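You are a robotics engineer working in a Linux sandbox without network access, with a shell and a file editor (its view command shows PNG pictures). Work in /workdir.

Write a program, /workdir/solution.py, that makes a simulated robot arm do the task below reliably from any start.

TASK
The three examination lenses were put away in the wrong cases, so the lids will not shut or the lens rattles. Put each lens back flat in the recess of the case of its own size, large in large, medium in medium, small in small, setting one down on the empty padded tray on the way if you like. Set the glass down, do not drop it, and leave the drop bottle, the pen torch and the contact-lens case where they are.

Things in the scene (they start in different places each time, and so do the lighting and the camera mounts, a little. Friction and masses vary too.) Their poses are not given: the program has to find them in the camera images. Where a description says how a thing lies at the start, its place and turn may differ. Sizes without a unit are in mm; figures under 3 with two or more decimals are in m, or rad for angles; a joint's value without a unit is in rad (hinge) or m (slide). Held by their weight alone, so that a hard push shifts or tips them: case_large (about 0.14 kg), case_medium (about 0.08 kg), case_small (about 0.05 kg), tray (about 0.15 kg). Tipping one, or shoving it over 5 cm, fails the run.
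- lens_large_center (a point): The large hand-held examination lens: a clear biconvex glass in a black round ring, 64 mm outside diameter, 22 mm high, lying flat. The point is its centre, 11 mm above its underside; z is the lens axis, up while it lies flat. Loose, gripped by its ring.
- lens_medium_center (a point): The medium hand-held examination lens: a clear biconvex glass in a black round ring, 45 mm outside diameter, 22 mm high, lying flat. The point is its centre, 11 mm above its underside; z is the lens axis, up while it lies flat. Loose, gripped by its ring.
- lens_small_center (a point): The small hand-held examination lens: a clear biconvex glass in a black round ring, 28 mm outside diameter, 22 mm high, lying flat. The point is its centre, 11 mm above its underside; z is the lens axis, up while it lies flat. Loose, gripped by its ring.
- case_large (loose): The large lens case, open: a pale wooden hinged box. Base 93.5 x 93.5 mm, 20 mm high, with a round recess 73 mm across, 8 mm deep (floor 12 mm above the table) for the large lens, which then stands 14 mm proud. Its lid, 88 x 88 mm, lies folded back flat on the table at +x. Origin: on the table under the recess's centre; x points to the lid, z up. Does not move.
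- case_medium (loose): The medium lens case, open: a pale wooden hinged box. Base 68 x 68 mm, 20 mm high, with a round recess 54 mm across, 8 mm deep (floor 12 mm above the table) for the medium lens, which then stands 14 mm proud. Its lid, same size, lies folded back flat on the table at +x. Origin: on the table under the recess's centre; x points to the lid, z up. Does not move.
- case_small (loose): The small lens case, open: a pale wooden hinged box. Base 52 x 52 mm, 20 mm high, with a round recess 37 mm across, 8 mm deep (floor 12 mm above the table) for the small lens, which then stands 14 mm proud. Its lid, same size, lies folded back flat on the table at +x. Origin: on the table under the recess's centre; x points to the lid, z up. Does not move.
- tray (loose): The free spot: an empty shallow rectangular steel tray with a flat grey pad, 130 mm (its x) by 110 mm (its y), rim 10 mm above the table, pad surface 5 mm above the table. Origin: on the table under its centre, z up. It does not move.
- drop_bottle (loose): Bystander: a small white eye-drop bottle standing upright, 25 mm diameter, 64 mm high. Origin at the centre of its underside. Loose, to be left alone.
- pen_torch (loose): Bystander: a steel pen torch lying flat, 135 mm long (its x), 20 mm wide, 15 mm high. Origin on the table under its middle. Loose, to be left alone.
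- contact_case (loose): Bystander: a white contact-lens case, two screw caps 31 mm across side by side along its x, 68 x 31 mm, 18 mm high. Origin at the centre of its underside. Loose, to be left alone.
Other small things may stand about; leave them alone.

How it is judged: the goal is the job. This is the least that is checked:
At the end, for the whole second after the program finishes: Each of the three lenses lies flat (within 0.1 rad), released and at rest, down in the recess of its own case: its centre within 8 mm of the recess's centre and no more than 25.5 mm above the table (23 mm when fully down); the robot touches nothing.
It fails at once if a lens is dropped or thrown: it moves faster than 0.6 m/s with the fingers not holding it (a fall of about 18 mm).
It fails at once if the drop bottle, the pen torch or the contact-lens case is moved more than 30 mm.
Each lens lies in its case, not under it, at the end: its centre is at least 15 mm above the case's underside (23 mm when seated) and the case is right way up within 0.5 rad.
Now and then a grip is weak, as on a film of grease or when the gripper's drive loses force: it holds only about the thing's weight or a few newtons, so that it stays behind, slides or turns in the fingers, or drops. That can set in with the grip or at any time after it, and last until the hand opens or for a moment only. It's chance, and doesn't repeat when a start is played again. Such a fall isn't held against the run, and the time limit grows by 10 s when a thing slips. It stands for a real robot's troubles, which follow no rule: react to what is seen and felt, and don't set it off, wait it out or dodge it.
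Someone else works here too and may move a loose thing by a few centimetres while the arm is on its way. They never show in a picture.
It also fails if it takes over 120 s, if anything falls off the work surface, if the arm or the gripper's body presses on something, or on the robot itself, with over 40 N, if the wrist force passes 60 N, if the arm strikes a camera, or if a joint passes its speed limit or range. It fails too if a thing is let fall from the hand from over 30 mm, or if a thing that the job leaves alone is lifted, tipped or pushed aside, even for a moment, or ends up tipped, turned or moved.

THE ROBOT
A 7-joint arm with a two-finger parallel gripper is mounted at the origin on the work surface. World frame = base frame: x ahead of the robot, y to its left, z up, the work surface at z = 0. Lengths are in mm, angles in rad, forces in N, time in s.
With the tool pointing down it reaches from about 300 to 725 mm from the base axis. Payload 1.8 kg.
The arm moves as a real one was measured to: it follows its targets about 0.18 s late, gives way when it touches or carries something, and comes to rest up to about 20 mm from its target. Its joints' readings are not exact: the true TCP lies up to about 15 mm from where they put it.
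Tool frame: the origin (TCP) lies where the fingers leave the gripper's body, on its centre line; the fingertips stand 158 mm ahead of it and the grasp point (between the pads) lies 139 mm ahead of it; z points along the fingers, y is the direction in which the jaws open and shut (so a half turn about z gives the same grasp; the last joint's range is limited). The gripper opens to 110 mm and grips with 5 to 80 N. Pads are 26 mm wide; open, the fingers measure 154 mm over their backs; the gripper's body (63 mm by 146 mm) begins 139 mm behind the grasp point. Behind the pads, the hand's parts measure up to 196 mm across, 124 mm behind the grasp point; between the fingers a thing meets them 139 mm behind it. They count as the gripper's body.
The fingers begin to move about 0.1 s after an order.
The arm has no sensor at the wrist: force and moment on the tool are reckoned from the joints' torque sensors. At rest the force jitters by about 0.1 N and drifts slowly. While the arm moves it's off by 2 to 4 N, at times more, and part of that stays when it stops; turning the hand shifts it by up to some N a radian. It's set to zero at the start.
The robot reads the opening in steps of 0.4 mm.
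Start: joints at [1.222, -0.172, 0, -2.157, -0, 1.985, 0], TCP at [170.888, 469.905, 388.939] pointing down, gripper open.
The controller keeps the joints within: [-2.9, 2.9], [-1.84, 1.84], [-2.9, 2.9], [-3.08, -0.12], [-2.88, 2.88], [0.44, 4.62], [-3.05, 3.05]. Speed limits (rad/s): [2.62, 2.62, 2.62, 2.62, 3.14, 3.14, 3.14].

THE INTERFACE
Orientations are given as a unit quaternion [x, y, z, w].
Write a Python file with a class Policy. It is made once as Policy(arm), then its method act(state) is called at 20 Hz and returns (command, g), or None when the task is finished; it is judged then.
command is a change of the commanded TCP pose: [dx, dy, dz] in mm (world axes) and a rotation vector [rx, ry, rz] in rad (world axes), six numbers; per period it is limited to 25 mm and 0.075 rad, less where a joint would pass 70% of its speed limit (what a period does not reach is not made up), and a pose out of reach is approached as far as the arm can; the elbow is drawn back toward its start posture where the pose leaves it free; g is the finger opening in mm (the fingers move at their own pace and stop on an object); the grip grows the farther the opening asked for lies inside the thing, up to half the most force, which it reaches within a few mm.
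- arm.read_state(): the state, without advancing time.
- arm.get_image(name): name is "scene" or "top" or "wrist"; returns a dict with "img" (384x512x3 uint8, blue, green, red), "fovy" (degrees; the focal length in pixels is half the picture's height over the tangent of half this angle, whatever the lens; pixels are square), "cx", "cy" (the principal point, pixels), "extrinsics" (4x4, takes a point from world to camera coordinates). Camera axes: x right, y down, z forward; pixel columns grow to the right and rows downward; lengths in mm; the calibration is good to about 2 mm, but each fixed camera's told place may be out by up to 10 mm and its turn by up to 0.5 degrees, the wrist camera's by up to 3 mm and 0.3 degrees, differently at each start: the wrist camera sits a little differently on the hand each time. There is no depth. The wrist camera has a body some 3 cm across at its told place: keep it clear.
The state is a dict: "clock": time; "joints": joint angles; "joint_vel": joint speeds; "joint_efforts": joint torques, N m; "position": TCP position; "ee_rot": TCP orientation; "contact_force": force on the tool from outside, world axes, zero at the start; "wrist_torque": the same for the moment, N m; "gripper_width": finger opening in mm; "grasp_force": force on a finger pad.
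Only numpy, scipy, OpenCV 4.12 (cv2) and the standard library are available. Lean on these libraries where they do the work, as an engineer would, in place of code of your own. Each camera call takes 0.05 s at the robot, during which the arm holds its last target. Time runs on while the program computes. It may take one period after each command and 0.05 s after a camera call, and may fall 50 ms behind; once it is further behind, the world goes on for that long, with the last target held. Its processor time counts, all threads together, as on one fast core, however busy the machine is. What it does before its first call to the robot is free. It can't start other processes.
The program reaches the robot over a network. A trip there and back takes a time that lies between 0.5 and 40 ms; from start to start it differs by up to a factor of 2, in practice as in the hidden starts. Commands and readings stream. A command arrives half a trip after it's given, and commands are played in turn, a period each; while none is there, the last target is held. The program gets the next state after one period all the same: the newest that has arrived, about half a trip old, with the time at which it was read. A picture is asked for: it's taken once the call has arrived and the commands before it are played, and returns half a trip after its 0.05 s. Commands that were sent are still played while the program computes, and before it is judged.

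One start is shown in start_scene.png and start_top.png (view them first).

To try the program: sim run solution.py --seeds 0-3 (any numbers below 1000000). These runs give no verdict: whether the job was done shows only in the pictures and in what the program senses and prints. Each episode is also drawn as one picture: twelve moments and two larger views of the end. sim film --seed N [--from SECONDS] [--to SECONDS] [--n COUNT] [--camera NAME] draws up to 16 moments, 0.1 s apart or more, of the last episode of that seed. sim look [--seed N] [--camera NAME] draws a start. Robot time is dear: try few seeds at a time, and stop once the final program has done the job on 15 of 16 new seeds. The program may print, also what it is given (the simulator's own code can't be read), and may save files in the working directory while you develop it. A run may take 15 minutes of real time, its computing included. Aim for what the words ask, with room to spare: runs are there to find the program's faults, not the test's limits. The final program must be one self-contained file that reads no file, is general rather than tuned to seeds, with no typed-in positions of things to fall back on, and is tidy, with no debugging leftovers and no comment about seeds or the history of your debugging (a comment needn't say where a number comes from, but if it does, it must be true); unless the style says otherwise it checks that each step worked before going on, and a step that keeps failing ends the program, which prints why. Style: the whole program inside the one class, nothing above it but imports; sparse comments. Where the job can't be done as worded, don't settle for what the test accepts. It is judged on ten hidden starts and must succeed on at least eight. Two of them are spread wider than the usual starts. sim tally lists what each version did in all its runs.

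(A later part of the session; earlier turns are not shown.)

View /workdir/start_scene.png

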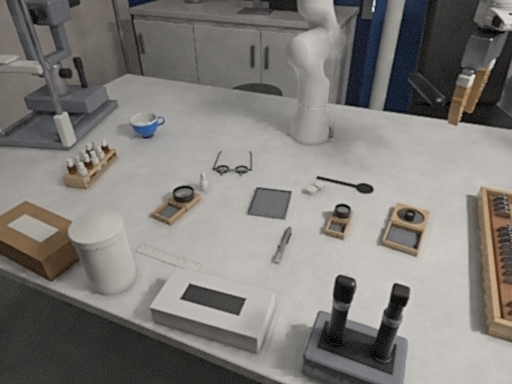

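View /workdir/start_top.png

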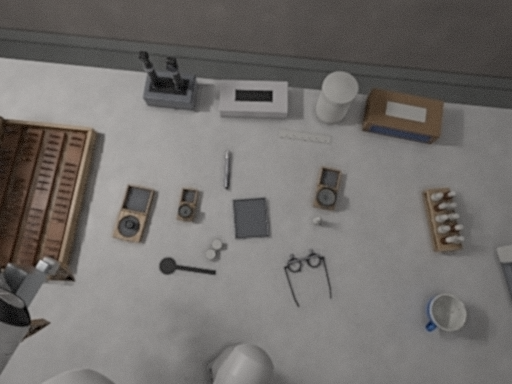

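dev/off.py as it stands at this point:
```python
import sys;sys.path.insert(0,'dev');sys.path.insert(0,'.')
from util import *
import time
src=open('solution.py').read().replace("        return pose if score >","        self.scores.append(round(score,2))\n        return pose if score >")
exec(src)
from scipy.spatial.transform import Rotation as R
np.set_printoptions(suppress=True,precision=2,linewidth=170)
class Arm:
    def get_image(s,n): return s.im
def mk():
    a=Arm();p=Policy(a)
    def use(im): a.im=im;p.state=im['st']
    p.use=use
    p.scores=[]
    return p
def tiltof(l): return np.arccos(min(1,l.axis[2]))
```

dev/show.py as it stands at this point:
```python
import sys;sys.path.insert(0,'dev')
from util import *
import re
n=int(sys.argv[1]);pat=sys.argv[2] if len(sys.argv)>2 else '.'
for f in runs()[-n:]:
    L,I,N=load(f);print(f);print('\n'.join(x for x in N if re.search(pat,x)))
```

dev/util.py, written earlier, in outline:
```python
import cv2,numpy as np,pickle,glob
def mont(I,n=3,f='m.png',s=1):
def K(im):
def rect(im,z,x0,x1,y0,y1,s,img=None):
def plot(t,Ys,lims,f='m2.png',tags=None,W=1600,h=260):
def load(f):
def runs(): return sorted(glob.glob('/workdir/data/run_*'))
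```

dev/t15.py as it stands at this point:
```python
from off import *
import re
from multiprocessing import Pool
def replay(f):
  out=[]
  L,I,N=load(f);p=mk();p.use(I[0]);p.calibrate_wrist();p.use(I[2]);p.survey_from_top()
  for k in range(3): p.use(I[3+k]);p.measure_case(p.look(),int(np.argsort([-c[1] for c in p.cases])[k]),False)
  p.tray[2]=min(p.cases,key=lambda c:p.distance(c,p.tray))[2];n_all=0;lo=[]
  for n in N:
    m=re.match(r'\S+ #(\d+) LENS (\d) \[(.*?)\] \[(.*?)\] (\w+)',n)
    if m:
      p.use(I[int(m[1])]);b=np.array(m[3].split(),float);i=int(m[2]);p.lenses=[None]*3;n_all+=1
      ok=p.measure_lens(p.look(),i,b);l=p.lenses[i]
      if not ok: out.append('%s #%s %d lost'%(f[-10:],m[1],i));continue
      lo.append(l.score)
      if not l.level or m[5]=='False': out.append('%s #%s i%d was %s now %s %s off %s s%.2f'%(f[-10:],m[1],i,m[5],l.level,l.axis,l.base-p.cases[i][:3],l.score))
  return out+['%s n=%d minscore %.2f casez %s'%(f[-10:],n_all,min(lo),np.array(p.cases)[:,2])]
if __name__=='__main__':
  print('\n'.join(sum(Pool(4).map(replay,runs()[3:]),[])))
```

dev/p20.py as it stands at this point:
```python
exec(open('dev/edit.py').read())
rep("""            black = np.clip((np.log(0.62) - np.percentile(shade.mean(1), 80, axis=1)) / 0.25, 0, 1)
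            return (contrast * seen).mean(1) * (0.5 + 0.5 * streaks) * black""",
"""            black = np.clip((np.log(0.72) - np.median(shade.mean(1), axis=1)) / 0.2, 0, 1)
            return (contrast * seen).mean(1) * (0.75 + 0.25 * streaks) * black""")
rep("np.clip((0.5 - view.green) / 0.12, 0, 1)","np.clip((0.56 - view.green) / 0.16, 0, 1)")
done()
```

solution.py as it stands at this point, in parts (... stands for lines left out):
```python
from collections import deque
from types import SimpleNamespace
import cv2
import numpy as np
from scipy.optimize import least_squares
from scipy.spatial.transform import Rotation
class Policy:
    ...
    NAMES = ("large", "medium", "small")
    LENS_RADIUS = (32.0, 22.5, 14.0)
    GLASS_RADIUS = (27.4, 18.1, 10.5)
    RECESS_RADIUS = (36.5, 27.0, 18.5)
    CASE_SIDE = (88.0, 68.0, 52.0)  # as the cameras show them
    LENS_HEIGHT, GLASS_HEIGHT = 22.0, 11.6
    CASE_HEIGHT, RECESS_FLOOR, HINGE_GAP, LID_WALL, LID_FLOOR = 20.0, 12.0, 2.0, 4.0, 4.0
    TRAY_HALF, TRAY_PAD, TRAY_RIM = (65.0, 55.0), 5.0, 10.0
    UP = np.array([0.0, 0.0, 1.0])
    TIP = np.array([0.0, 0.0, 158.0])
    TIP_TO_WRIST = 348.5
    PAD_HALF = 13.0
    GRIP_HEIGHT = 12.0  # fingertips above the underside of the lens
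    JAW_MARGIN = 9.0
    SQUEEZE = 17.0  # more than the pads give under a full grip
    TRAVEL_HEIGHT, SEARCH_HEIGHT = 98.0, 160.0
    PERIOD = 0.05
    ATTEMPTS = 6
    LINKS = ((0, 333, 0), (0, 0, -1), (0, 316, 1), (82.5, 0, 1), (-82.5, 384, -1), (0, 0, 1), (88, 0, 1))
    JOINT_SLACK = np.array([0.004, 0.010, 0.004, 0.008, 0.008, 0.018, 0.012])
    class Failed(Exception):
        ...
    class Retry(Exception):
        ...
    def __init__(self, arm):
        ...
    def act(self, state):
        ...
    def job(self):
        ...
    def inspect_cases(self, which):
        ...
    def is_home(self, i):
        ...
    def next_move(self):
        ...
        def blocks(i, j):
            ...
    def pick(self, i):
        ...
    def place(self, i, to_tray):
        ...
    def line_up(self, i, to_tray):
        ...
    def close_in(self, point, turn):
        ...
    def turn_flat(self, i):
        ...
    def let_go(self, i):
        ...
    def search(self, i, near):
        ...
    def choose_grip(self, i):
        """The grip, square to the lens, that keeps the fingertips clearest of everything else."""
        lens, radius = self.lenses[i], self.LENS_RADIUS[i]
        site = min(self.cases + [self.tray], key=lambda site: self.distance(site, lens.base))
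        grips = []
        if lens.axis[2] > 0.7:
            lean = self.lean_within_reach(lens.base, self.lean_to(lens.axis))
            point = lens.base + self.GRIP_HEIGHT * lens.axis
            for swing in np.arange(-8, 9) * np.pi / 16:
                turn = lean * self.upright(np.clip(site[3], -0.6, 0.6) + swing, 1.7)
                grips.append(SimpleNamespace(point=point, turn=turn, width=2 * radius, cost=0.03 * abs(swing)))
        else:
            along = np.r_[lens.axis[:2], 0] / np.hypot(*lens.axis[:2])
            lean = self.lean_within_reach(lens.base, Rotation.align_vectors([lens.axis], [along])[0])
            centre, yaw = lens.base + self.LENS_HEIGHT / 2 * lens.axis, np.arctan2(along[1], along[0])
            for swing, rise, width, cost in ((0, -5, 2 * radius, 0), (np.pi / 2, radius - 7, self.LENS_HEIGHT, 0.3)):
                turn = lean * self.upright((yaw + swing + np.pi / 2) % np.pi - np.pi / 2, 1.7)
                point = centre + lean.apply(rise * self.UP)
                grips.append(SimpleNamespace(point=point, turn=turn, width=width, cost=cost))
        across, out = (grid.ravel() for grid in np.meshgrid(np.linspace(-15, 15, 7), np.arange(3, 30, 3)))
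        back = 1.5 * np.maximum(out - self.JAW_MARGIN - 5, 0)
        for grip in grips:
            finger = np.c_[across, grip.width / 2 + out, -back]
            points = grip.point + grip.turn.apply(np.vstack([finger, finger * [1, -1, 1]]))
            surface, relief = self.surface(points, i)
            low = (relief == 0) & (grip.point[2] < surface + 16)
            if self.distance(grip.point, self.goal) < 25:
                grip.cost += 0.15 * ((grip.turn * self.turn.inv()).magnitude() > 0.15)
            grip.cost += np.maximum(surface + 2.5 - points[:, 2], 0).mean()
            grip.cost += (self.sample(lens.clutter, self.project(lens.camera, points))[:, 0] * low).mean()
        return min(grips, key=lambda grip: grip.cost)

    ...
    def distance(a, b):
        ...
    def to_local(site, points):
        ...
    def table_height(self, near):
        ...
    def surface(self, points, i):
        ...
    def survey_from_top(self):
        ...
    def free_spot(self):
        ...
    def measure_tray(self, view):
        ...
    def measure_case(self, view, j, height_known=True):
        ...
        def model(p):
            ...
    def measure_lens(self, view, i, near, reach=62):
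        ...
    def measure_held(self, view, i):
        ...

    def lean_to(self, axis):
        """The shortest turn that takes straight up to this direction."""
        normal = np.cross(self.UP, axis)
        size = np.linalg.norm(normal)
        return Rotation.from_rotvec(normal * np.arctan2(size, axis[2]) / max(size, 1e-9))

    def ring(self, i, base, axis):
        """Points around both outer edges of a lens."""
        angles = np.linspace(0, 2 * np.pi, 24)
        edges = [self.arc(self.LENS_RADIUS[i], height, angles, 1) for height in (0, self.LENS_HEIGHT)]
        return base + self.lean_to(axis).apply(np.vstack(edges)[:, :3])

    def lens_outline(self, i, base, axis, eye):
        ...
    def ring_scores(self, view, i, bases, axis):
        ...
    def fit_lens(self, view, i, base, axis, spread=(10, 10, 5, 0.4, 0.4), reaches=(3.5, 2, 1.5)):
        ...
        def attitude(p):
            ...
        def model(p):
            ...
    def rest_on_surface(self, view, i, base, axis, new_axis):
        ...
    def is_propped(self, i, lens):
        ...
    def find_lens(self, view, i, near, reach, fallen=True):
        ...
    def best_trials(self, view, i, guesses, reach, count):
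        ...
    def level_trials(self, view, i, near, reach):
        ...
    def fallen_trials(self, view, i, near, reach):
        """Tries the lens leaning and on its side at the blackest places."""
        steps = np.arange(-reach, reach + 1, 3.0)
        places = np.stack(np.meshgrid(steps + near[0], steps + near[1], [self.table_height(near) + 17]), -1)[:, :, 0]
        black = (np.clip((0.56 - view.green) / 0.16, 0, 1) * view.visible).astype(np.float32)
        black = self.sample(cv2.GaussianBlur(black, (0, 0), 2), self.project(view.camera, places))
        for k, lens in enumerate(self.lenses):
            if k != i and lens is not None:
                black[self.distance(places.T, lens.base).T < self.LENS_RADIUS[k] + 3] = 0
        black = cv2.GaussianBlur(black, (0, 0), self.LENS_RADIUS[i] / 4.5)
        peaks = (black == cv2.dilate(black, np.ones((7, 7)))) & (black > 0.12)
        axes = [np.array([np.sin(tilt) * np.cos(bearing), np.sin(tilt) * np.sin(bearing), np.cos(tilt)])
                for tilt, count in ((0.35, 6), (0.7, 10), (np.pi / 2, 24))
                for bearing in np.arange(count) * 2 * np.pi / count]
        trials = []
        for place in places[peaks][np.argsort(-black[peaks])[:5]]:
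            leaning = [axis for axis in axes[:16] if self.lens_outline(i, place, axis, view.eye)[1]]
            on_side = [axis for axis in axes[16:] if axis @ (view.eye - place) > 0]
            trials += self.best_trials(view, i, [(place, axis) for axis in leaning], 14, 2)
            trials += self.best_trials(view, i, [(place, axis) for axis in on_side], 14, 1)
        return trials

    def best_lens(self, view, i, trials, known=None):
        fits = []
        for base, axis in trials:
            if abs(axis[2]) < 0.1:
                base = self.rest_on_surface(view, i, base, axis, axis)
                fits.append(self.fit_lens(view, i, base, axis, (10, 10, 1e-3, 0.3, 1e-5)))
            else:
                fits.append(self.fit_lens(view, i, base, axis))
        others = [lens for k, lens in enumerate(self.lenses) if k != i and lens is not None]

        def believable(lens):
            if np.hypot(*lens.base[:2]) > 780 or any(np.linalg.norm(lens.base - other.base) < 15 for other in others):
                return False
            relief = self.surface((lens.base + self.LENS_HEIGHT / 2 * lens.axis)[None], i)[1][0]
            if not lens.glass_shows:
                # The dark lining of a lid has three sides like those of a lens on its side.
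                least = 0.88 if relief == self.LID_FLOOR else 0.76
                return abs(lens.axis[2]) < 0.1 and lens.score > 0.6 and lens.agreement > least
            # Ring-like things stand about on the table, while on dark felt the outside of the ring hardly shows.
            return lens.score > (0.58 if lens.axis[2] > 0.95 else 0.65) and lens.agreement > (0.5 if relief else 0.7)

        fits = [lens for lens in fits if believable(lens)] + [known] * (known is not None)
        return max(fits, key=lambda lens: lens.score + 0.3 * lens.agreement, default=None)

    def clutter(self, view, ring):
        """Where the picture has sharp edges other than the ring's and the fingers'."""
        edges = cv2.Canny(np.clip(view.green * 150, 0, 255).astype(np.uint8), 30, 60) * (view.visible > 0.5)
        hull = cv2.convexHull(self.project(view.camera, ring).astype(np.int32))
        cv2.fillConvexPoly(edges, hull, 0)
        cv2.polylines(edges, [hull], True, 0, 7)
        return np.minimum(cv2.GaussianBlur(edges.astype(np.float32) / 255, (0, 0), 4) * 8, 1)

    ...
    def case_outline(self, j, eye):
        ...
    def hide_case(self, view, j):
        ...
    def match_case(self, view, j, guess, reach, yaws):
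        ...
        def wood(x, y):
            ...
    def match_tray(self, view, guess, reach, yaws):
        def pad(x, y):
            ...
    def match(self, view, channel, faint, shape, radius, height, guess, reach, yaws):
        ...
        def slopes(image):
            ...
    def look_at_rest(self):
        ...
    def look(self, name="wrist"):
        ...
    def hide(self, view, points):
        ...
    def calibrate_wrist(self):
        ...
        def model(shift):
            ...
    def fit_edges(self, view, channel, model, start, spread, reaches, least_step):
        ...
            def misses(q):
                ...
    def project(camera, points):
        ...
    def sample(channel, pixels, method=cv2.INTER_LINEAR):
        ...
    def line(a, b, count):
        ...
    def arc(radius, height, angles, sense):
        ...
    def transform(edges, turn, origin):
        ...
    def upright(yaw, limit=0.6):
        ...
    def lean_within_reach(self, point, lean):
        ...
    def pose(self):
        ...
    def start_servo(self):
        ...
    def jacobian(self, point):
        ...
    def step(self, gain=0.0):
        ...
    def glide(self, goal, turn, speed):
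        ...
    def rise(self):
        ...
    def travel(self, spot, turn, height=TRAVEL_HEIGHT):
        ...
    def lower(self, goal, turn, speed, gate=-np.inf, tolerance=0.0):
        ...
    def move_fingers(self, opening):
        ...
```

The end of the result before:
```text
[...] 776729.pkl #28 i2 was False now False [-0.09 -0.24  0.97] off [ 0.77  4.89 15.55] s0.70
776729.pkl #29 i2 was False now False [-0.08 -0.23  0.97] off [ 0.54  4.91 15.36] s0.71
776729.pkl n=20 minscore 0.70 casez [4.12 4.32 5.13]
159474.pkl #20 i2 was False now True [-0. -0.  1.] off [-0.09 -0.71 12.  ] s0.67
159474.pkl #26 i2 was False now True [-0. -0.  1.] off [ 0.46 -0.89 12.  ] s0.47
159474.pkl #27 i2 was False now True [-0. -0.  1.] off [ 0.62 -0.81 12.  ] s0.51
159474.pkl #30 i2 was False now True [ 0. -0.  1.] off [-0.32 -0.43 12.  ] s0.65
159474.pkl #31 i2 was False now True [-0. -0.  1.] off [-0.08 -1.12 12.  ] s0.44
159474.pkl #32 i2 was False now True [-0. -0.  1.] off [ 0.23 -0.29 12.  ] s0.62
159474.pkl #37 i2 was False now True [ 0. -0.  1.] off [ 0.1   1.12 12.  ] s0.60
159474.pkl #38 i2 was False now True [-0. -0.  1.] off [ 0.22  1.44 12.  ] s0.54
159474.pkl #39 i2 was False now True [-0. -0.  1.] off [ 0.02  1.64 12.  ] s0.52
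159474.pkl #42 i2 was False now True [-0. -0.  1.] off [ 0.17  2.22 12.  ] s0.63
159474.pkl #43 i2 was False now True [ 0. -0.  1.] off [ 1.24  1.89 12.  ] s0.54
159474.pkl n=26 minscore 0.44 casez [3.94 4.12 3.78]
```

```bash
cd /workdir && cat > dev/t16.py <<'E'
from off import *
import re
from multiprocessing import Pool
def replay(f):
  out=[]
  L,I,N=load(f);p=mk();p.use(I[0]);p.calibrate_wrist();p.use(I[2]);p.survey_from_top()
  for k in range(3): p.use(I[3+k]);p.measure_case(p.look(),int(np.argsort([-c[1] for c in p.cases])[k]),False)
  p.tray[2]=4;where={};T=[];F=[]
  notes={}
  for n in N:
    m=re.match(r'\S+ #(\d+) LENS (\d) \[(.*?)\]',n)
    if m: notes.setdefault(int(m[1]),[]).append((int(m[2]),np.array(m[3].split(),float)))
    m=re.match(r'\S+ #(\d+) HELD (\d)',n)
    if m: notes.setdefault(int(m[1]),[]).append((int(m[2]),None))
  for k in sorted(notes):
    for i,b in notes[k]: where[i]=b
    if k<6: continue
    p.use(I[k]);v=p.look()
    for j in range(3):
      if p.distance(p.cases[j],v.position)>40 or not p.measure_case(v,j): continue
      for i in range(3):
        p.lenses=[None]*3
        fits=[p.fit_lens(v,i,b,a) for b,a in p.level_trials(v,i,p.cases[j],20)]
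        fits=[l for l in fits if l.glass_shows and l.agreement>.5 and p.distance(l.base,p.cases[j])<p.RECESS_RADIUS[j]]
        s=max([l.score for l in fits],default=0)
        there=where.get(i) is not None and p.distance(where[i],p.cases[j])<30
        if there and I[k]['held'] is None: T.append(round(s,2))
        elif not there and not(where.get(i) is None and i==j): F.append((round(s,2),k,i,j))
        elif not there: F.append((round(s,2),k,i,j,'held'))
  return '%s true %s false %s'%(f[-10:],np.sort(T)[:4],[(float(x[0]),)+x[1:] for x in sorted(F,reverse=True)[:4]])
if __name__=='__main__':
  print('\n'.join(Pool(4).map(replay,runs()[3:])))
E
OMP_NUM_THREADS=1 python3 dev/t16.py
```

```text
107821.pkl true [0.82 0.83 0.84 0.85] false [(0.82, 15, 2, 2, 'held'), (0.78, 14, 2, 2, 'held'), (0.62, 25, 1, 1, 'held'), (0.37, 20, 0, 0, 'held')]
332860.pkl true [0.75 0.76 0.79 0.81] false [(0.7, 39, 2, 2, 'held'), (0.68, 36, 2, 2, 'held'), (0.64, 35, 2, 2, 'held'), (0.46, 31, 1, 1, 'held')]
472014.pkl true [0.77 0.77 0.78 0.79] false [(0.88, 25, 2, 2, 'held'), (0.81, 31, 2, 2, 'held'), (0.77, 30, 2, 2, 'held'), (0.75, 24, 2, 2, 'held')]
899509.pkl true [0.7  0.71 0.73 0.73] false [(0.77, 15, 2, 2, 'held'), (0.55, 14, 2, 2, 'held'), (0.22, 15, 1, 2), (0.1, 34, 2, 1)]
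208832.pkl true [0.8  0.82 0.83 0.96] false [(0.84, 14, 1, 1, 'held'), (0.53, 19, 2, 2, 'held'), (0.26, 25, 1, 0), (0.25, 16, 0, 0)]
664195.pkl true [0.82 0.83 0.83 0.92] false [(0.81, 14, 1, 1, 'held'), (0.7, 18, 2, 2, 'held'), (0.61, 19, 2, 2, 'held'), (0.51, 13, 2, 1)]
716229.pkl true [0.79 0.84 0.84 0.95] false [(0.87, 18, 2, 2, 'held'), (0.65, 14, 1, 1, 'held'), (0.6, 19, 2, 2, 'held'), (0.37, 24, 2, 0)]
887920.pkl true [0.8  0.81 0.81 0.94] false [(0.78, 19, 2, 2, 'held'), (0.75, 18, 2, 2, 'held'), (0.65, 14, 1, 1, 'held'), (0.44, 16, 0, 0)]
_80965.pkl true [0.83 0.84 0.9  0.94] false [(0.68, 14, 1, 1, 'held'), (0.62, 19, 2, 2, 'held'), (0.61, 27, 0, 0, 'held'), (0.37, 14, 0, 1)]
964492.pkl true [0.77 0.77 0.8  0.9 ] false [(0.74, 27, 2, 2, 'held'), (0.61, 20, 1, 1, 'held'), (0.42, 26, 2, 2, 'held'), (0.38, 20, 0, 1)]
412600.pkl true [0.78 0.82 0.88 0.91] false [(0.74, 18, 2, 2, 'held'), (0.64, 13, 1, 1, 'held'), (0.35, 16, 1, 0), (0.32, 15, 1, 0)]
637626.pkl true [0.77 0.81 0.85 0.92] false [(0.74, 16, 2, 2, 'held'), (0.72, 15, 2, 2, 'held'), (0.42, 13, 0, 0), (0.27, 20, 2, 0)]
769562.pkl true [0.79 0.9  0.91 0.94] false [(0.66, 13, 1, 1, 'held'), (0.25, 15, 0, 0), (0.25, 12, 1, 1, 'held'), (0.24, 15, 1, 0)]
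780967.pkl true [0.81 0.82 0.85 0.94] false [(0.85, 16, 2, 2, 'held'), (0.65, 12, 1, 1, 'held'), (0.23, 15, 0, 0), (0.21, 12, 0, 1)]
776729.pkl true [0.7  0.75 0.82 0.82] false [(0.78, 14, 1, 1, 'held'), (0.71, 30, 2, 2, 'held'), (0.47, 31, 2, 2, 'held'), (0.41, 19, 2, 2, 'held')]
159474.pkl true [0.76 0.77 0.77 0.77] false [(0.83, 34, 2, 2, 'held'), (0.71, 14, 1, 1, 'held'), (0.63, 19, 2, 2, 'held'), (0.59, 41, 2, 2, 'held')]
```

```bash
cd /workdir && cat > dev/p25.py <<'E'
exec(open('dev/edit.py').read())
rep('''            return lens.score > (0.58 if lens.axis[2] > 0.95 else 0.65) and lens.agreement > (0.5 if relief else 0.7)''',
'''            least = 0.65 if lens.axis[2] < 0.95 else 0.52 if relief == self.RECESS_FLOOR else 0.58
            return lens.score > least and lens.agreement > (0.5 if relief else 0.7)''')
done()
E
python3 dev/p25.py; awk 'length>120{print FNR": "length}' solution.py; python3 dev/wrap.py; sim run dev/logged.py --seeds 100; python3 dev/wrap.py dev/h_drop.py;  sim run dev/logged.py --seeds 18-19
```

```text
seed 100: ran (72.66 s, 1.7 s of it while the program computed)
  peaks (forces smoothed over 0.04 s; joint_speed as a share of its limit): {'wrist_N': 6.08, 'joint_speed': 0.31}
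  printed:
    data/run_1799219058_757007
    All three lenses are in their cases after 71.2 s.
seed 100 drawn, picture: /workdir/pics/film_27_100.png
1 run
seed 18: ran (67.45 s, 1.68 s of it while the program computed)
  peaks (forces smoothed over 0.04 s; joint_speed as a share of its limit): {'wrist_N': 3.34, 'joint_speed': 0.32}
  printed:
    data/run_1799219177_105699
    14.7 s, large lens: it slipped out of the fingers
    23.3 test drop 0 [463. 147. 100.]
    23.8 s, large lens: it slipped out of the fingers
    49.6 test drop 2 [627. -27. 100.]
    50.2 s, small lens: it slipped out of the fingers
    All three lenses are in their cases after 66.0 s.
seed 19: ran (93.61 s, 8.99 s of it while the program computed)
  peaks (forces smoothed over 0.04 s; joint_speed as a share of its limit): {'wrist_N': 2.99, 'joint_speed': 0.32}
  printed:
    data/run_1799219177_452062
    15.7 test drop 0 [521. -35.  96.]
    16.1 s, large lens: it slipped out of the fingers
    25.3 test drop 1 [ 586. -206.   98.]
    25.8 s, medium lens: it slipped out of the fingers
    34.3 s, medium lens: it had moved
    54.6 s, medium lens: it had moved
    67.7 s, medium lens: it had moved
    78.9 s, medium lens: it had moved
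    91.8 s, medium lens: it had moved
    Stopped: the medium lens failed 6 times, last: it had moved
seed 18 drawn, picture: /workdir/pics/film_29_18.png
seed 19 drawn, picture: /workdir/pics/film_29_19.png
2 run
```

```bash
cd /workdir && python3 dev/show.py 1 'LOWER|HELD|LENS|fingers'; python3 -c "
import sys;sys.path.insert(0,'dev')
from util import *
L,I,N=load([f for f in runs() if '452062' in f][0]);print(len(I));mont([I[k]['img'] for k in range(11,20)],3)"
```

View /workdir/m.png

View /workdir/pics/film_29_18.png

```text
/workdir/data/run_1799219177_452062.pkl
3.75 #3 LENS 2 [521.97 252.81  16.29] [-0. -0.  1.] True 0.97 1.0 from home [-71.63 544.01  16.29]
6.47 #4 LENS 0 [ 550.58 -119.11   23.93] [0. 0. 1.] True 0.97 0.88 from home [  29.51 -378.02   19.64]
8.65 #5 LENS 1 [ 587.01 -317.45   24.89] [0. 0. 1.] True 0.96 0.89 from home [  35.88 -197.38   20.96]
10.48 #6 LENS 0 [ 550.36 -119.71   23.4 ] [ 0. -0.  1.] True 0.96 0.84 from home [  29.29 -378.63   19.11]
11.55 #7 LENS 0 [ 549.87 -118.71   22.1 ] [ 0. -0.  1.] True 0.96 0.89 from home [  28.8  -377.63   17.81]
13.70 #7 LOWER held False touch False err [0.35 0.02 1.56]
14.10 #7 fingers 47.0 60.86 40.0
16.70 #7 fingers 82.0 82.03 0.0
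17.15 #8 LENS 0 [453.63 101.68   9.29] [-0. -0.  1.] True 0.89 0.78 from home [ -67.44 -157.24    5.  ]
19.93 #9 LENS 1 [ 587.29 -317.66   25.81] [-0.  0.  1.] True 0.93 0.81 from home [  36.43 -197.86   23.71]
21.08 #10 LENS 1 [ 586.3  -316.86   22.27] [0. 0. 1.] True 0.95 0.86 from home [  35.44 -197.06   20.17]
23.27 #10 LOWER held False touch False err [ 0.22 -0.11  1.88]
23.68 #10 fingers 28.0 41.58 40.0
26.38 #10 fingers 63.0 63.13 0.0
30.57 #13 LENS 1 [ 335.65 -149.99   10.17] [0.23 0.07 0.97] False 0.67 0.73 from home [-214.01  -29.15    5.31]
34.27 #15 LENS 1 [ 350.15 -208.83    4.85] [ 0. -0.  1.] True 0.43 0.56 from home [-199.51  -88.     -0.  ]
37.56 #16 LENS 1 [ 330.9  -148.54    4.85] [0. 0. 1.] True 0.3 0.52 from home [-218.75  -27.71   -0.  ]
41.24 #17 LENS 1 [ 350.4  -209.04    4.85] [ 0. -0.  1.] True 0.35 0.55 from home [-199.25  -88.2    -0.  ]
44.83 #18 LENS 1 [ 330.83 -148.34    4.85] [0. 0. 1.] True 0.26 0.48 from home [-218.83  -27.51   -0.  ]
48.45 #19 LENS 1 [ 350.25 -208.87    4.85] [ 0. -0.  1.] True 0.31 0.56 from home [-199.4   -88.03   -0.  ]
54.63 #21 LENS 1 [ 349.68 -212.11    4.85] [0. 0. 1.] True 0.46 0.62 from home [-199.97  -91.28   -0.  ]
57.77 #22 LENS 1 [ 350.57 -206.21    4.85] [0. 0. 1.] True 0.41 0.53 from home [-199.09  -85.37   -0.  ]
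67.68 #26 LENS 1 [ 322.12 -157.88  -29.85] [-0. -0.  1.] True 0.52 0.59 from home [-227.53  -37.04  -34.71]
70.04 #27 LENS 1 [ 349.76 -208.98    4.85] [0. 0. 1.] True 0.45 0.64 from home [-199.9   -88.14   -0.  ]
73.63 #28 LENS 1 [ 330.74 -148.3     4.85] [ 0. -0.  1.] True 0.26 0.52 from home [-218.92  -27.46   -0.  ]
78.87 #30 LENS 1 [ 349.86 -208.95    4.85] [ 0. -0.  1.] True 0.52 0.58 from home [-199.8   -88.11   -0.  ]
81.90 #31 LENS 1 [ 350.37 -205.93    4.85] [ 0. -0.  1.] True 0.45 0.52 from home [-199.29  -85.1    -0.  ]
91.85 #35 LENS 1 [ 324.55 -154.02  -20.42] [0. 0. 1.] True 0.53 0.55 from home [-225.11  -33.19  -25.27]
36
```

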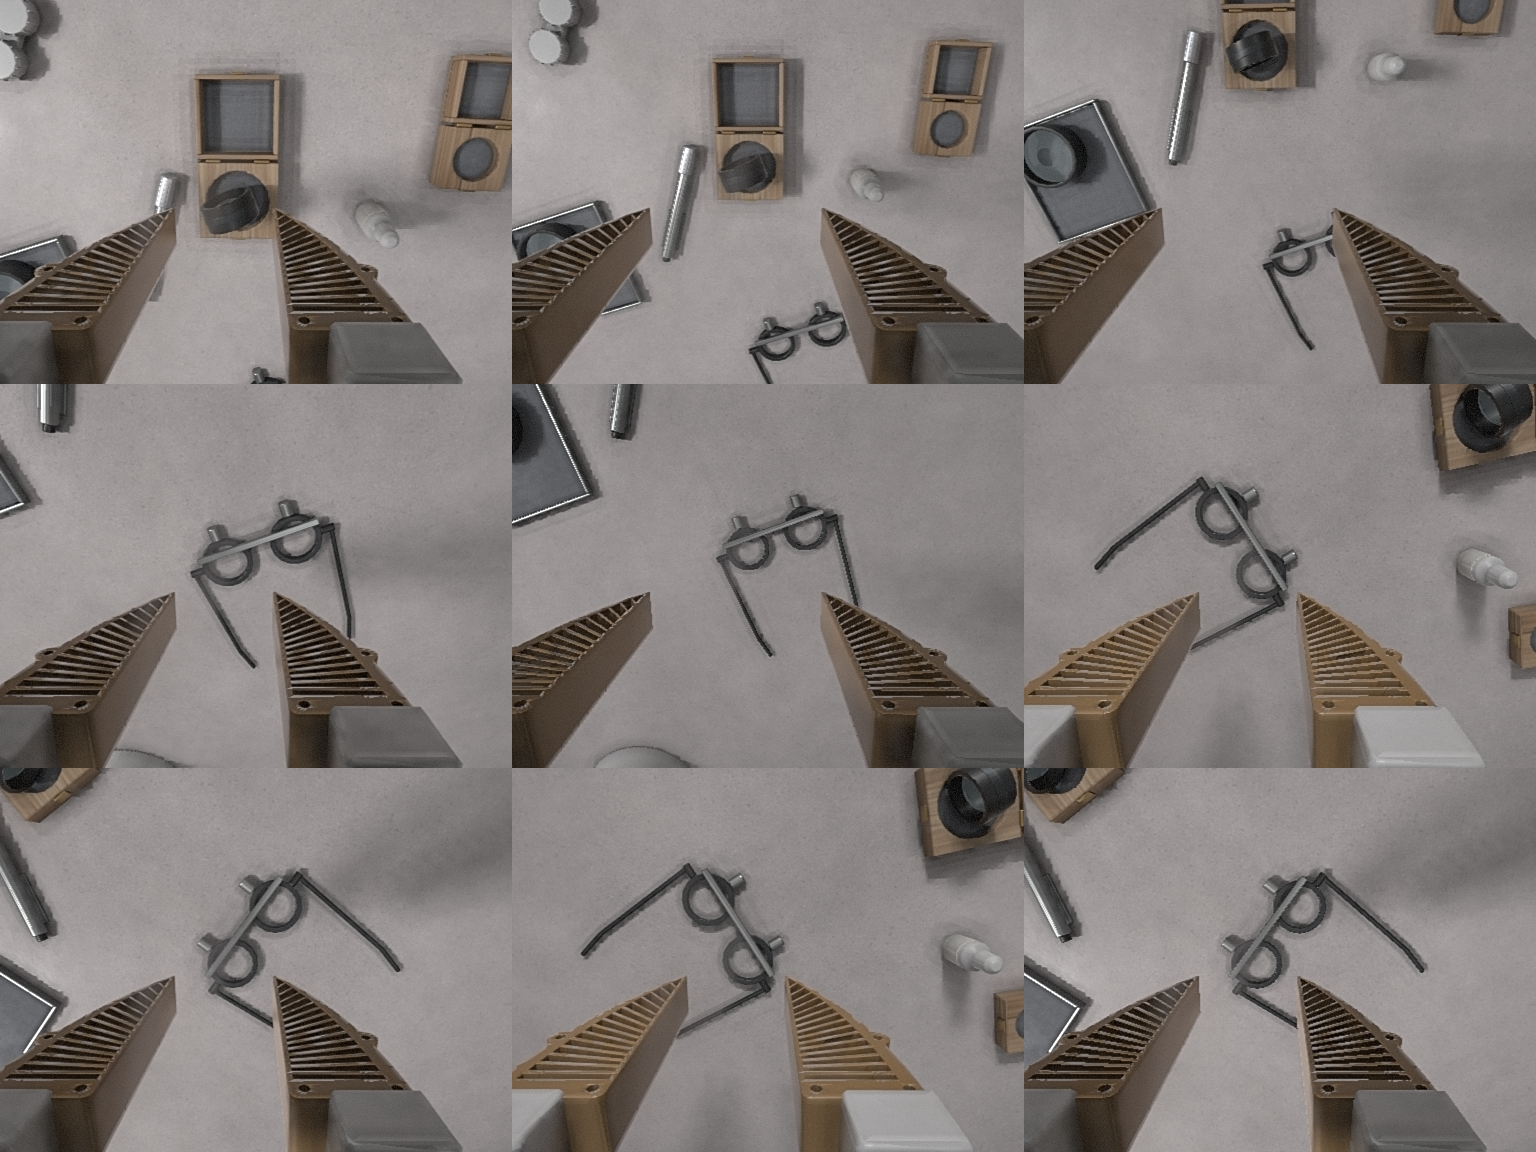

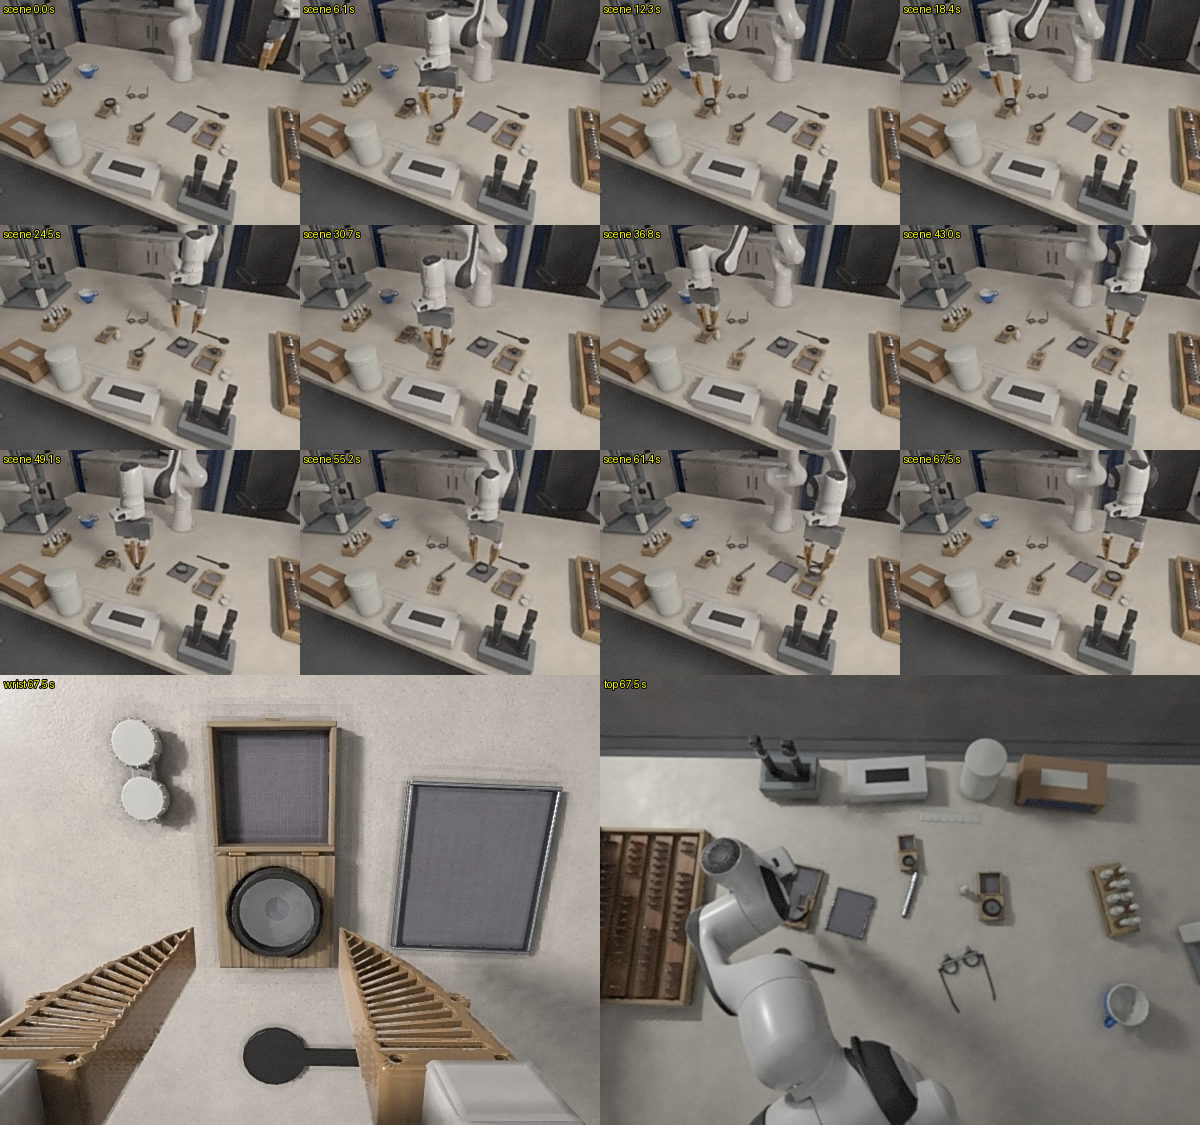

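```bash
cd /workdir && cat > dev/t17.py <<'E'
from off import *
L,I,N=load([f for f in runs() if '452062' in f][0])
p=mk();p.use(I[0]);p.calibrate_wrist();p.use(I[2]);p.survey_from_top();O=[]
for k,j in ((3,0),(4,1),(5,2)): p.use(I[k]);v=p.look();p.measure_case(v,j,False)
p.tray[2]=4
for k in (11,12,13,20):
    p.use(I[k]);v=p.look();p.measure_case(v,1);near=p.cases[1];F=[]
    for b,ax in p.fallen_trials(v,1,near,62):
        if abs(ax[2])<.1:
            b2=p.rest_on_surface(v,1,b,ax,ax);l=p.fit_lens(v,1,b2,ax,(10,10,1e-3,.3,1e-5))
        else: l=p.fit_lens(v,1,b,ax)
        F.append(l)
    F.sort(key=lambda l:-l.score-l.agreement)
    for l in F[:3]: print(k,l.base+11*l.axis-near[:3],l.axis,round(l.score,2),round(l.agreement,2),l.glass_shows)
    for l in [None]+F[:2]:
            B=cv2.resize(cv2.convertScaleAbs(I[k]['img'],alpha=2.2),None,fx=4,fy=4,interpolation=cv2.INTER_CUBIC)
            if l:
              U=p.project(v.camera,p.transform(p.lens_outline(1,l.base,l.axis,v.eye)[0],p.lean_to(l.axis),l.base)[:,:3])*4+1.5
              for u in U: cv2.circle(B,tuple(u.round().astype(int)),1,(0,0,255),-1)
            m=np.maximum((4*p.project(v.camera,near[:3]+[0,0,30])).astype(int),190);O.append(B[m[1]-190:m[1]+190,m[0]-190:m[0]+190])
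mont([o for o in O if o.size][:9],3)
E
python3 dev/t17.py
```

View /workdir/m.png

```text
11 [-3.41  6.96 34.5 ] [ 0.92  0.39 -0.  ] 0.7 0.73 False
11 [63.48 15.88 26.45] [ 0. -1. -0.] 0.38 0.41 False
11 [-22.33 -15.27  13.83] [-0.49 -0.42  0.76] 0.21 0.35 True
12 [-3.36  6.66 34.5 ] [ 0.92  0.39 -0.  ] 0.59 0.7 False
12 [ 0.79  7.08 17.13] [0.24 0.6  0.76] 0.26 0.56 True
12 [62.85 16.74 26.45] [ 0. -1. -0.] 0.38 0.44 False
13 [ 2.82  5.79 16.63] [0.05 0.48 0.87] 0.56 0.66 True
13 [ 2.15 -0.99 34.46] [ 0.2  -0.98  0.  ] 0.5 0.45 False
13 [ 2.39  7.52 17.73] [0.08 0.65 0.76] 0.38 0.5 True
20 [-6.43  8.68 34.32] [-0.95 -0.3   0.  ] 0.58 0.59 True
20 [ 5.18  9.12 17.14] [ 0.19 -0.24  0.95] 0.26 0.48 True
20 [ 1.38 10.55 16.65] [-0.11 -0.36  0.93] 0.23 0.36 True
```

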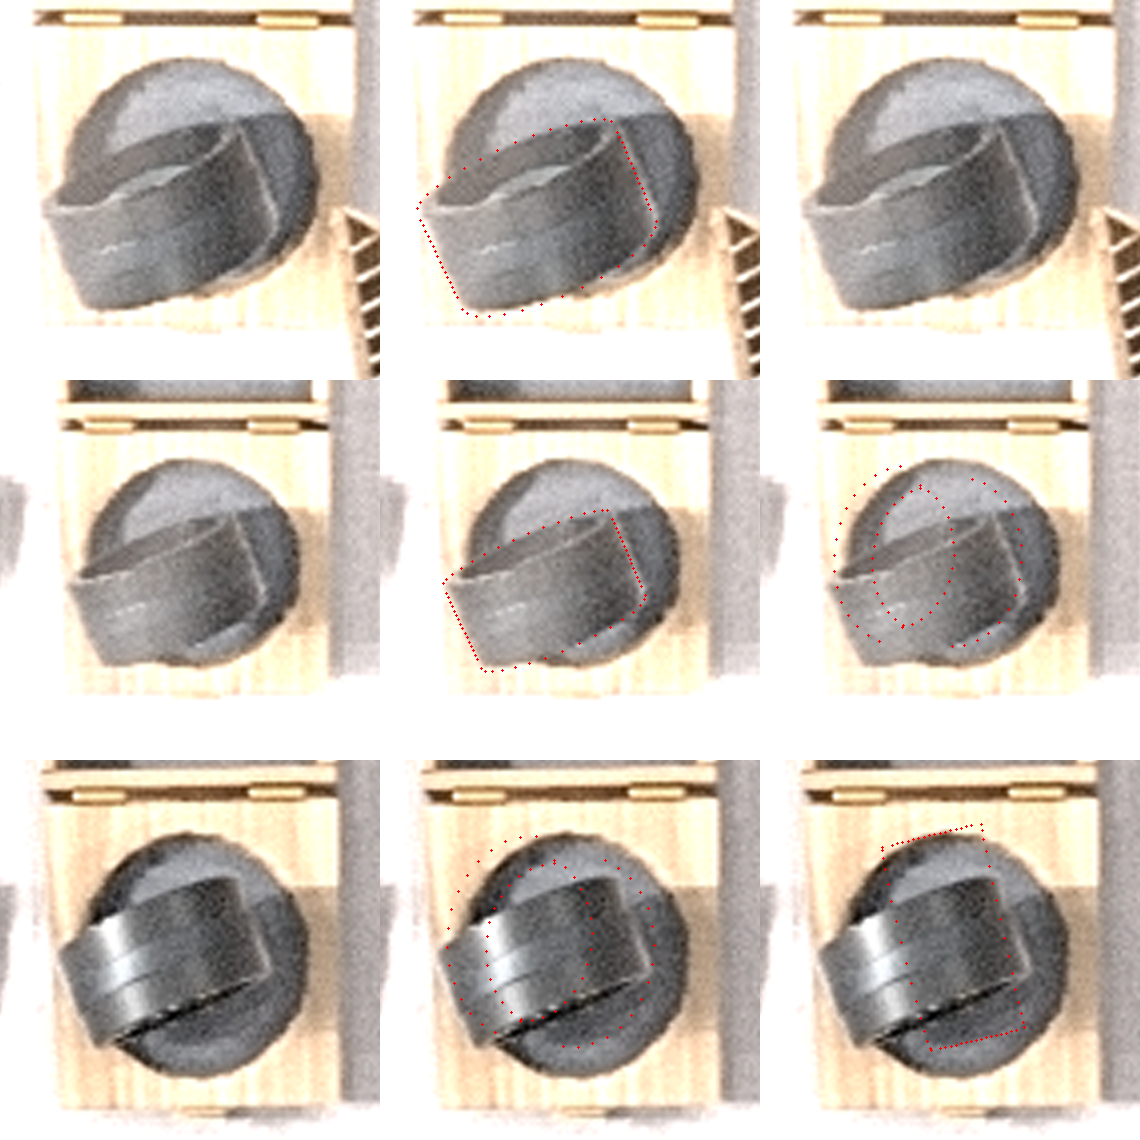

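```bash
cd /workdir && cat > dev/p26.py <<'E'
exec(open('dev/edit.py').read())
between("        others = [lens for k, lens in enumerate(self.lenses)","    def clutter(",'''        fits = [lens for lens in fits if self.is_believable(i, lens)] + [known] * (known is not None)
        return max(fits, key=lambda lens: lens.score + 0.3 * lens.agreement, default=None)

    def is_believable(self, i, lens):
        """Ring-like things stand about on the table and a lid's lining is boxy, while on felt a ring hardly shows."""
        centre = self.centre(lens)
        others = [self.centre(other) for k, other in enumerate(self.lenses) if k != i and other is not None]
        if np.hypot(*centre[:2]) > 780 or any(np.linalg.norm(centre - other) < 18 for other in others):
            return False
        relief = self.surface(centre[None], i)[1][0]
        if not lens.glass_shows:
            on_felt = relief in (self.RECESS_FLOOR, self.TRAY_PAD)
            score, agreement = (0.55, 0.62) if on_felt else (0.6, 0.88 if relief == self.LID_FLOOR else 0.76)
        elif relief == 0:
            score, agreement = 0.76, 0.7
        else:
            score, agreement = 0.65 if lens.axis[2] < 0.95 else 0.52 if relief == self.RECESS_FLOOR else 0.58, 0.5
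        return lens.score > score and lens.agreement > agreement and (lens.glass_shows or abs(lens.axis[2]) < 0.1)

''')
rep('''    def ring(self, i, base, axis):''','''    def centre(self, lens):
        return lens.base + self.LENS_HEIGHT / 2 * lens.axis

    def ring(self, i, base, axis):''')
rep("centre, yaw = lens.base + self.LENS_HEIGHT / 2 * lens.axis, np.arctan2(along[1], along[0])","yaw = np.arctan2(along[1], along[0])")
rep("point = centre + lean.apply(rise * self.UP)","point = self.centre(lens) + lean.apply(rise * self.UP)")
done()
E
python3 dev/p26.py; cat > dev/t18.py <<'E'
from off import *
from multiprocessing import Pool
L,I,N=load([f for f in runs() if '452062' in f][0])
def one(k):
    p=mk();p.use(I[0]);p.calibrate_wrist();p.use(I[2]);p.survey_from_top()
    for m,j in ((3,0),(4,1),(5,2)): p.use(I[m]);v=p.look();p.measure_case(v,j,False)
    p.tray[2]=4;p.use(I[k]);v=p.look()
    fits=[p.fit_lens(v,1,b,a) for b,a in p.level_trials(v,1,v.position,185)]
    sp=max([l.score for l in fits if l.base[0]<400],default=0)
    ok=p.measure_lens(v,1,v.position,185);l=p.lenses[1]
    return k,round(float(sp),2),ok and (l.base,l.axis,round(l.score,2),round(l.agreement,2))
for r in Pool(4).map(one,range(11,36)): print(r)
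E
OMP_NUM_THREADS=1 python3 dev/t18.py;  OMP_NUM_THREADS=1 python3 dev/t15.py | grep -v "now True" | grep -v 452062; cat dev/h_side.py
```

```text
(11, 0.0, False)
(12, 0.75, (array([ 536.88, -118.81,   39.33]), array([ 0.92,  0.38, -0.  ]), np.float64(0.58), np.float64(0.69)))
(13, 0.67, (array([ 557.42, -110.83,   38.42]), array([-0.95, -0.31, -0.  ]), np.float64(0.62), np.float64(0.62)))
(14, 0.64, False)
(15, 0.65, False)
(16, 0.34, False)
(17, 0.61, False)
(18, 0.6, False)
(19, 0.62, False)
(20, 0.66, False)
(21, 0.62, False)
(22, 0.66, False)
(23, 0.33, False)
(24, 0.74, False)
(25, 0.61, False)
(26, 0.58, False)
(27, 0.62, False)
(28, 0.69, False)
(29, 0.59, False)
(30, 0.72, False)
(31, 0.62, False)
(32, 0.37, False)
(33, 0.55, False)
(34, 0.61, False)
(35, 0.8, (array([ 325.04, -153.51,  -18.89]), array([0., 0., 1.]), np.float64(0.61), np.float64(0.58)))
107821.pkl n=15 minscore 0.75 casez [3.01 3.4  1.64]
332860.pkl n=25 minscore 0.75 casez [4.32 3.8  6.42]
472014.pkl n=22 minscore 0.76 casez [3.9  3.22 4.56]
899509.pkl n=41 minscore 0.69 casez [4.65 1.29 5.13]
208832.pkl n=15 minscore 0.81 casez [4.54 5.26 6.94]
664195.pkl n=15 minscore 0.79 casez [3.61 2.97 4.74]
716229.pkl n=16 minscore 0.79 casez [4.15 5.43 6.43]
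887920.pkl n=15 minscore 0.79 casez [5.62 5.17 5.53]
_80965.pkl n=18 minscore 0.81 casez [3.68 5.12 4.32]
964492.pkl #8 i2 was False now False [ 1.   -0.04 -0.  ] off [184.36 292.86  14.25] s0.77
964492.pkl #9 i2 was False now False [ 1.   -0.05 -0.  ] off [184.43 292.95  14.24] s0.94
964492.pkl #10 i2 was False now False [ 1.   -0.03 -0.  ] off [184.13 294.11  14.25] s0.85
964492.pkl n=20 minscore 0.76 casez [3.54 4.36 1.31]
412600.pkl n=15 minscore 0.78 casez [2.82 4.22 1.35]
637626.pkl n=15 minscore 0.77 casez [4.09 4.1  4.93]
769562.pkl n=11 minscore 0.77 casez [3.94 4.08 2.06]
780967.pkl n=15 minscore 0.80 casez [4.59 4.96 3.24]
776729.pkl #20 i2 was False now False [-0.11 -0.24  0.96] off [ 1.    5.31 15.69] s0.83
776729.pkl #26 i2 was False now False [-0.08 -0.23  0.97] off [ 0.63  5.01 15.4 ] s0.70
776729.pkl #27 i2 was False now False [-0.09 -0.24  0.97] off [ 0.7   5.04 15.52] s0.75
776729.pkl #28 i2 was False now False [-0.09 -0.24  0.97] off [ 0.77  4.89 15.55] s0.70
776729.pkl #29 i2 was False now False [-0.08 -0.23  0.97] off [ 0.54  4.91 15.36] s0.71
776729.pkl n=20 minscore 0.70 casez [4.12 4.32 5.13]
159474.pkl n=26 minscore 0.44 casez [3.94 4.12 3.78]
757007.pkl n=15 minscore 0.66 casez [3.88 4.   4.5 ]
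105699.pkl n=18 minscore 0.80 casez [4.12 4.75 5.28]

Logged=Policy
class Policy(Logged):
    "the small lens is first stood on its side on the table, then found again"
    def next_move(s):
        if not getattr(s,'bad',0): return 2,False
        return (2,False) if not s.lenses[2].level else super().next_move()
    def place(s,i,to_tray):
        if getattr(s,'bad',0):
            yield from super().place(i,to_tray);return
        s.bad=1;spot=s.free_spot();out=np.arctan2(spot[1],spot[0])
        turn=s.upright(out,1)*Rotation.from_euler('y',1.05)
        s.note('free spot',spot)
        yield from s.travel(spot,s.upright(out,1));yield from s.travel(spot,turn)
        yield from s.lower(np.r_[spot,45],turn,70);yield from s.lower(np.r_[spot,0],turn,22)
        yield from s.let_go(i)
        print('side test',s.state['clock'],s.lenses[i].base.round(),s.lenses[i].axis.round(2))
```

```bash
cd /workdir && cat > dev/p27.py <<'E'
exec(open('dev/edit.py').read())
rep('''            trials += self.best_trials(view, i, [(place, axis) for axis in on_side], 14, 1)
''','''            lift = self.surface(place[None], i)[0][0] + self.LENS_RADIUS[i] - place[2]
            raised = place + lift * (view.eye - place) / (view.eye - place)[2]
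            trials += self.best_trials(view, i, [(raised, axis) for axis in on_side], 14, 1)
''')
rep('''        relief = self.surface(centre[None], i)[1][0]
        if not lens.glass_shows:''','''        (surface,), (relief,) = self.surface(centre[None], i)
        if centre[2] < surface - relief - 2:
            return False
        if not lens.glass_shows:''')
done()
E
python3 dev/p27.py; OMP_NUM_THREADS=1 python3 dev/t18.py;  OMP_NUM_THREADS=1 python3 dev/t15.py | grep -v "now True" | grep -v 452062 | grep -v "n=.*minscore"
```

```text
(11, 0.0, (array([ 536.48, -116.71,   38.33]), array([ 0.93,  0.36, -0.  ]), np.float64(0.72), np.float64(0.69)))
(12, 0.75, (array([ 536.9 , -118.81,   39.32]), array([ 0.92,  0.39, -0.  ]), np.float64(0.59), np.float64(0.72)))
(13, 0.67, (array([ 557.49, -110.83,   38.41]), array([-0.95, -0.31, -0.  ]), np.float64(0.63), np.float64(0.66)))
(14, 0.64, False)
(15, 0.65, False)
(16, 0.34, False)
(17, 0.61, False)
(18, 0.6, False)
(19, 0.62, False)
(20, 0.66, False)
(21, 0.62, False)
(22, 0.66, False)
(23, 0.33, False)
(24, 0.74, False)
(25, 0.61, False)
(26, 0.58, False)
(27, 0.62, False)
(28, 0.69, False)
(29, 0.59, False)
(30, 0.72, False)
(31, 0.62, False)
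(32, 0.37, False)
(33, 0.55, False)
(34, 0.61, False)
(35, 0.8, False)
964492.pkl #8 i2 was False now False [ 1.   -0.04 -0.  ] off [184.36 292.86  14.25] s0.77
964492.pkl #9 i2 was False now False [ 1.   -0.05 -0.  ] off [184.43 292.96  14.24] s0.94
964492.pkl #10 i2 was False now False [ 1.   -0.03 -0.  ] off [184.13 294.11  14.25] s0.85
776729.pkl #20 i2 was False now False [-0.11 -0.24  0.96] off [ 1.    5.31 15.69] s0.83
776729.pkl #26 i2 was False now False [-0.08 -0.23  0.97] off [ 0.63  5.01 15.4 ] s0.70
776729.pkl #27 i2 was False now False [-0.09 -0.24  0.97] off [ 0.7   5.04 15.52] s0.75
776729.pkl #28 i2 was False now False [-0.09 -0.24  0.97] off [ 0.77  4.89 15.55] s0.70
776729.pkl #29 i2 was False now False [-0.08 -0.23  0.97] off [ 0.54  4.91 15.36] s0.71
```

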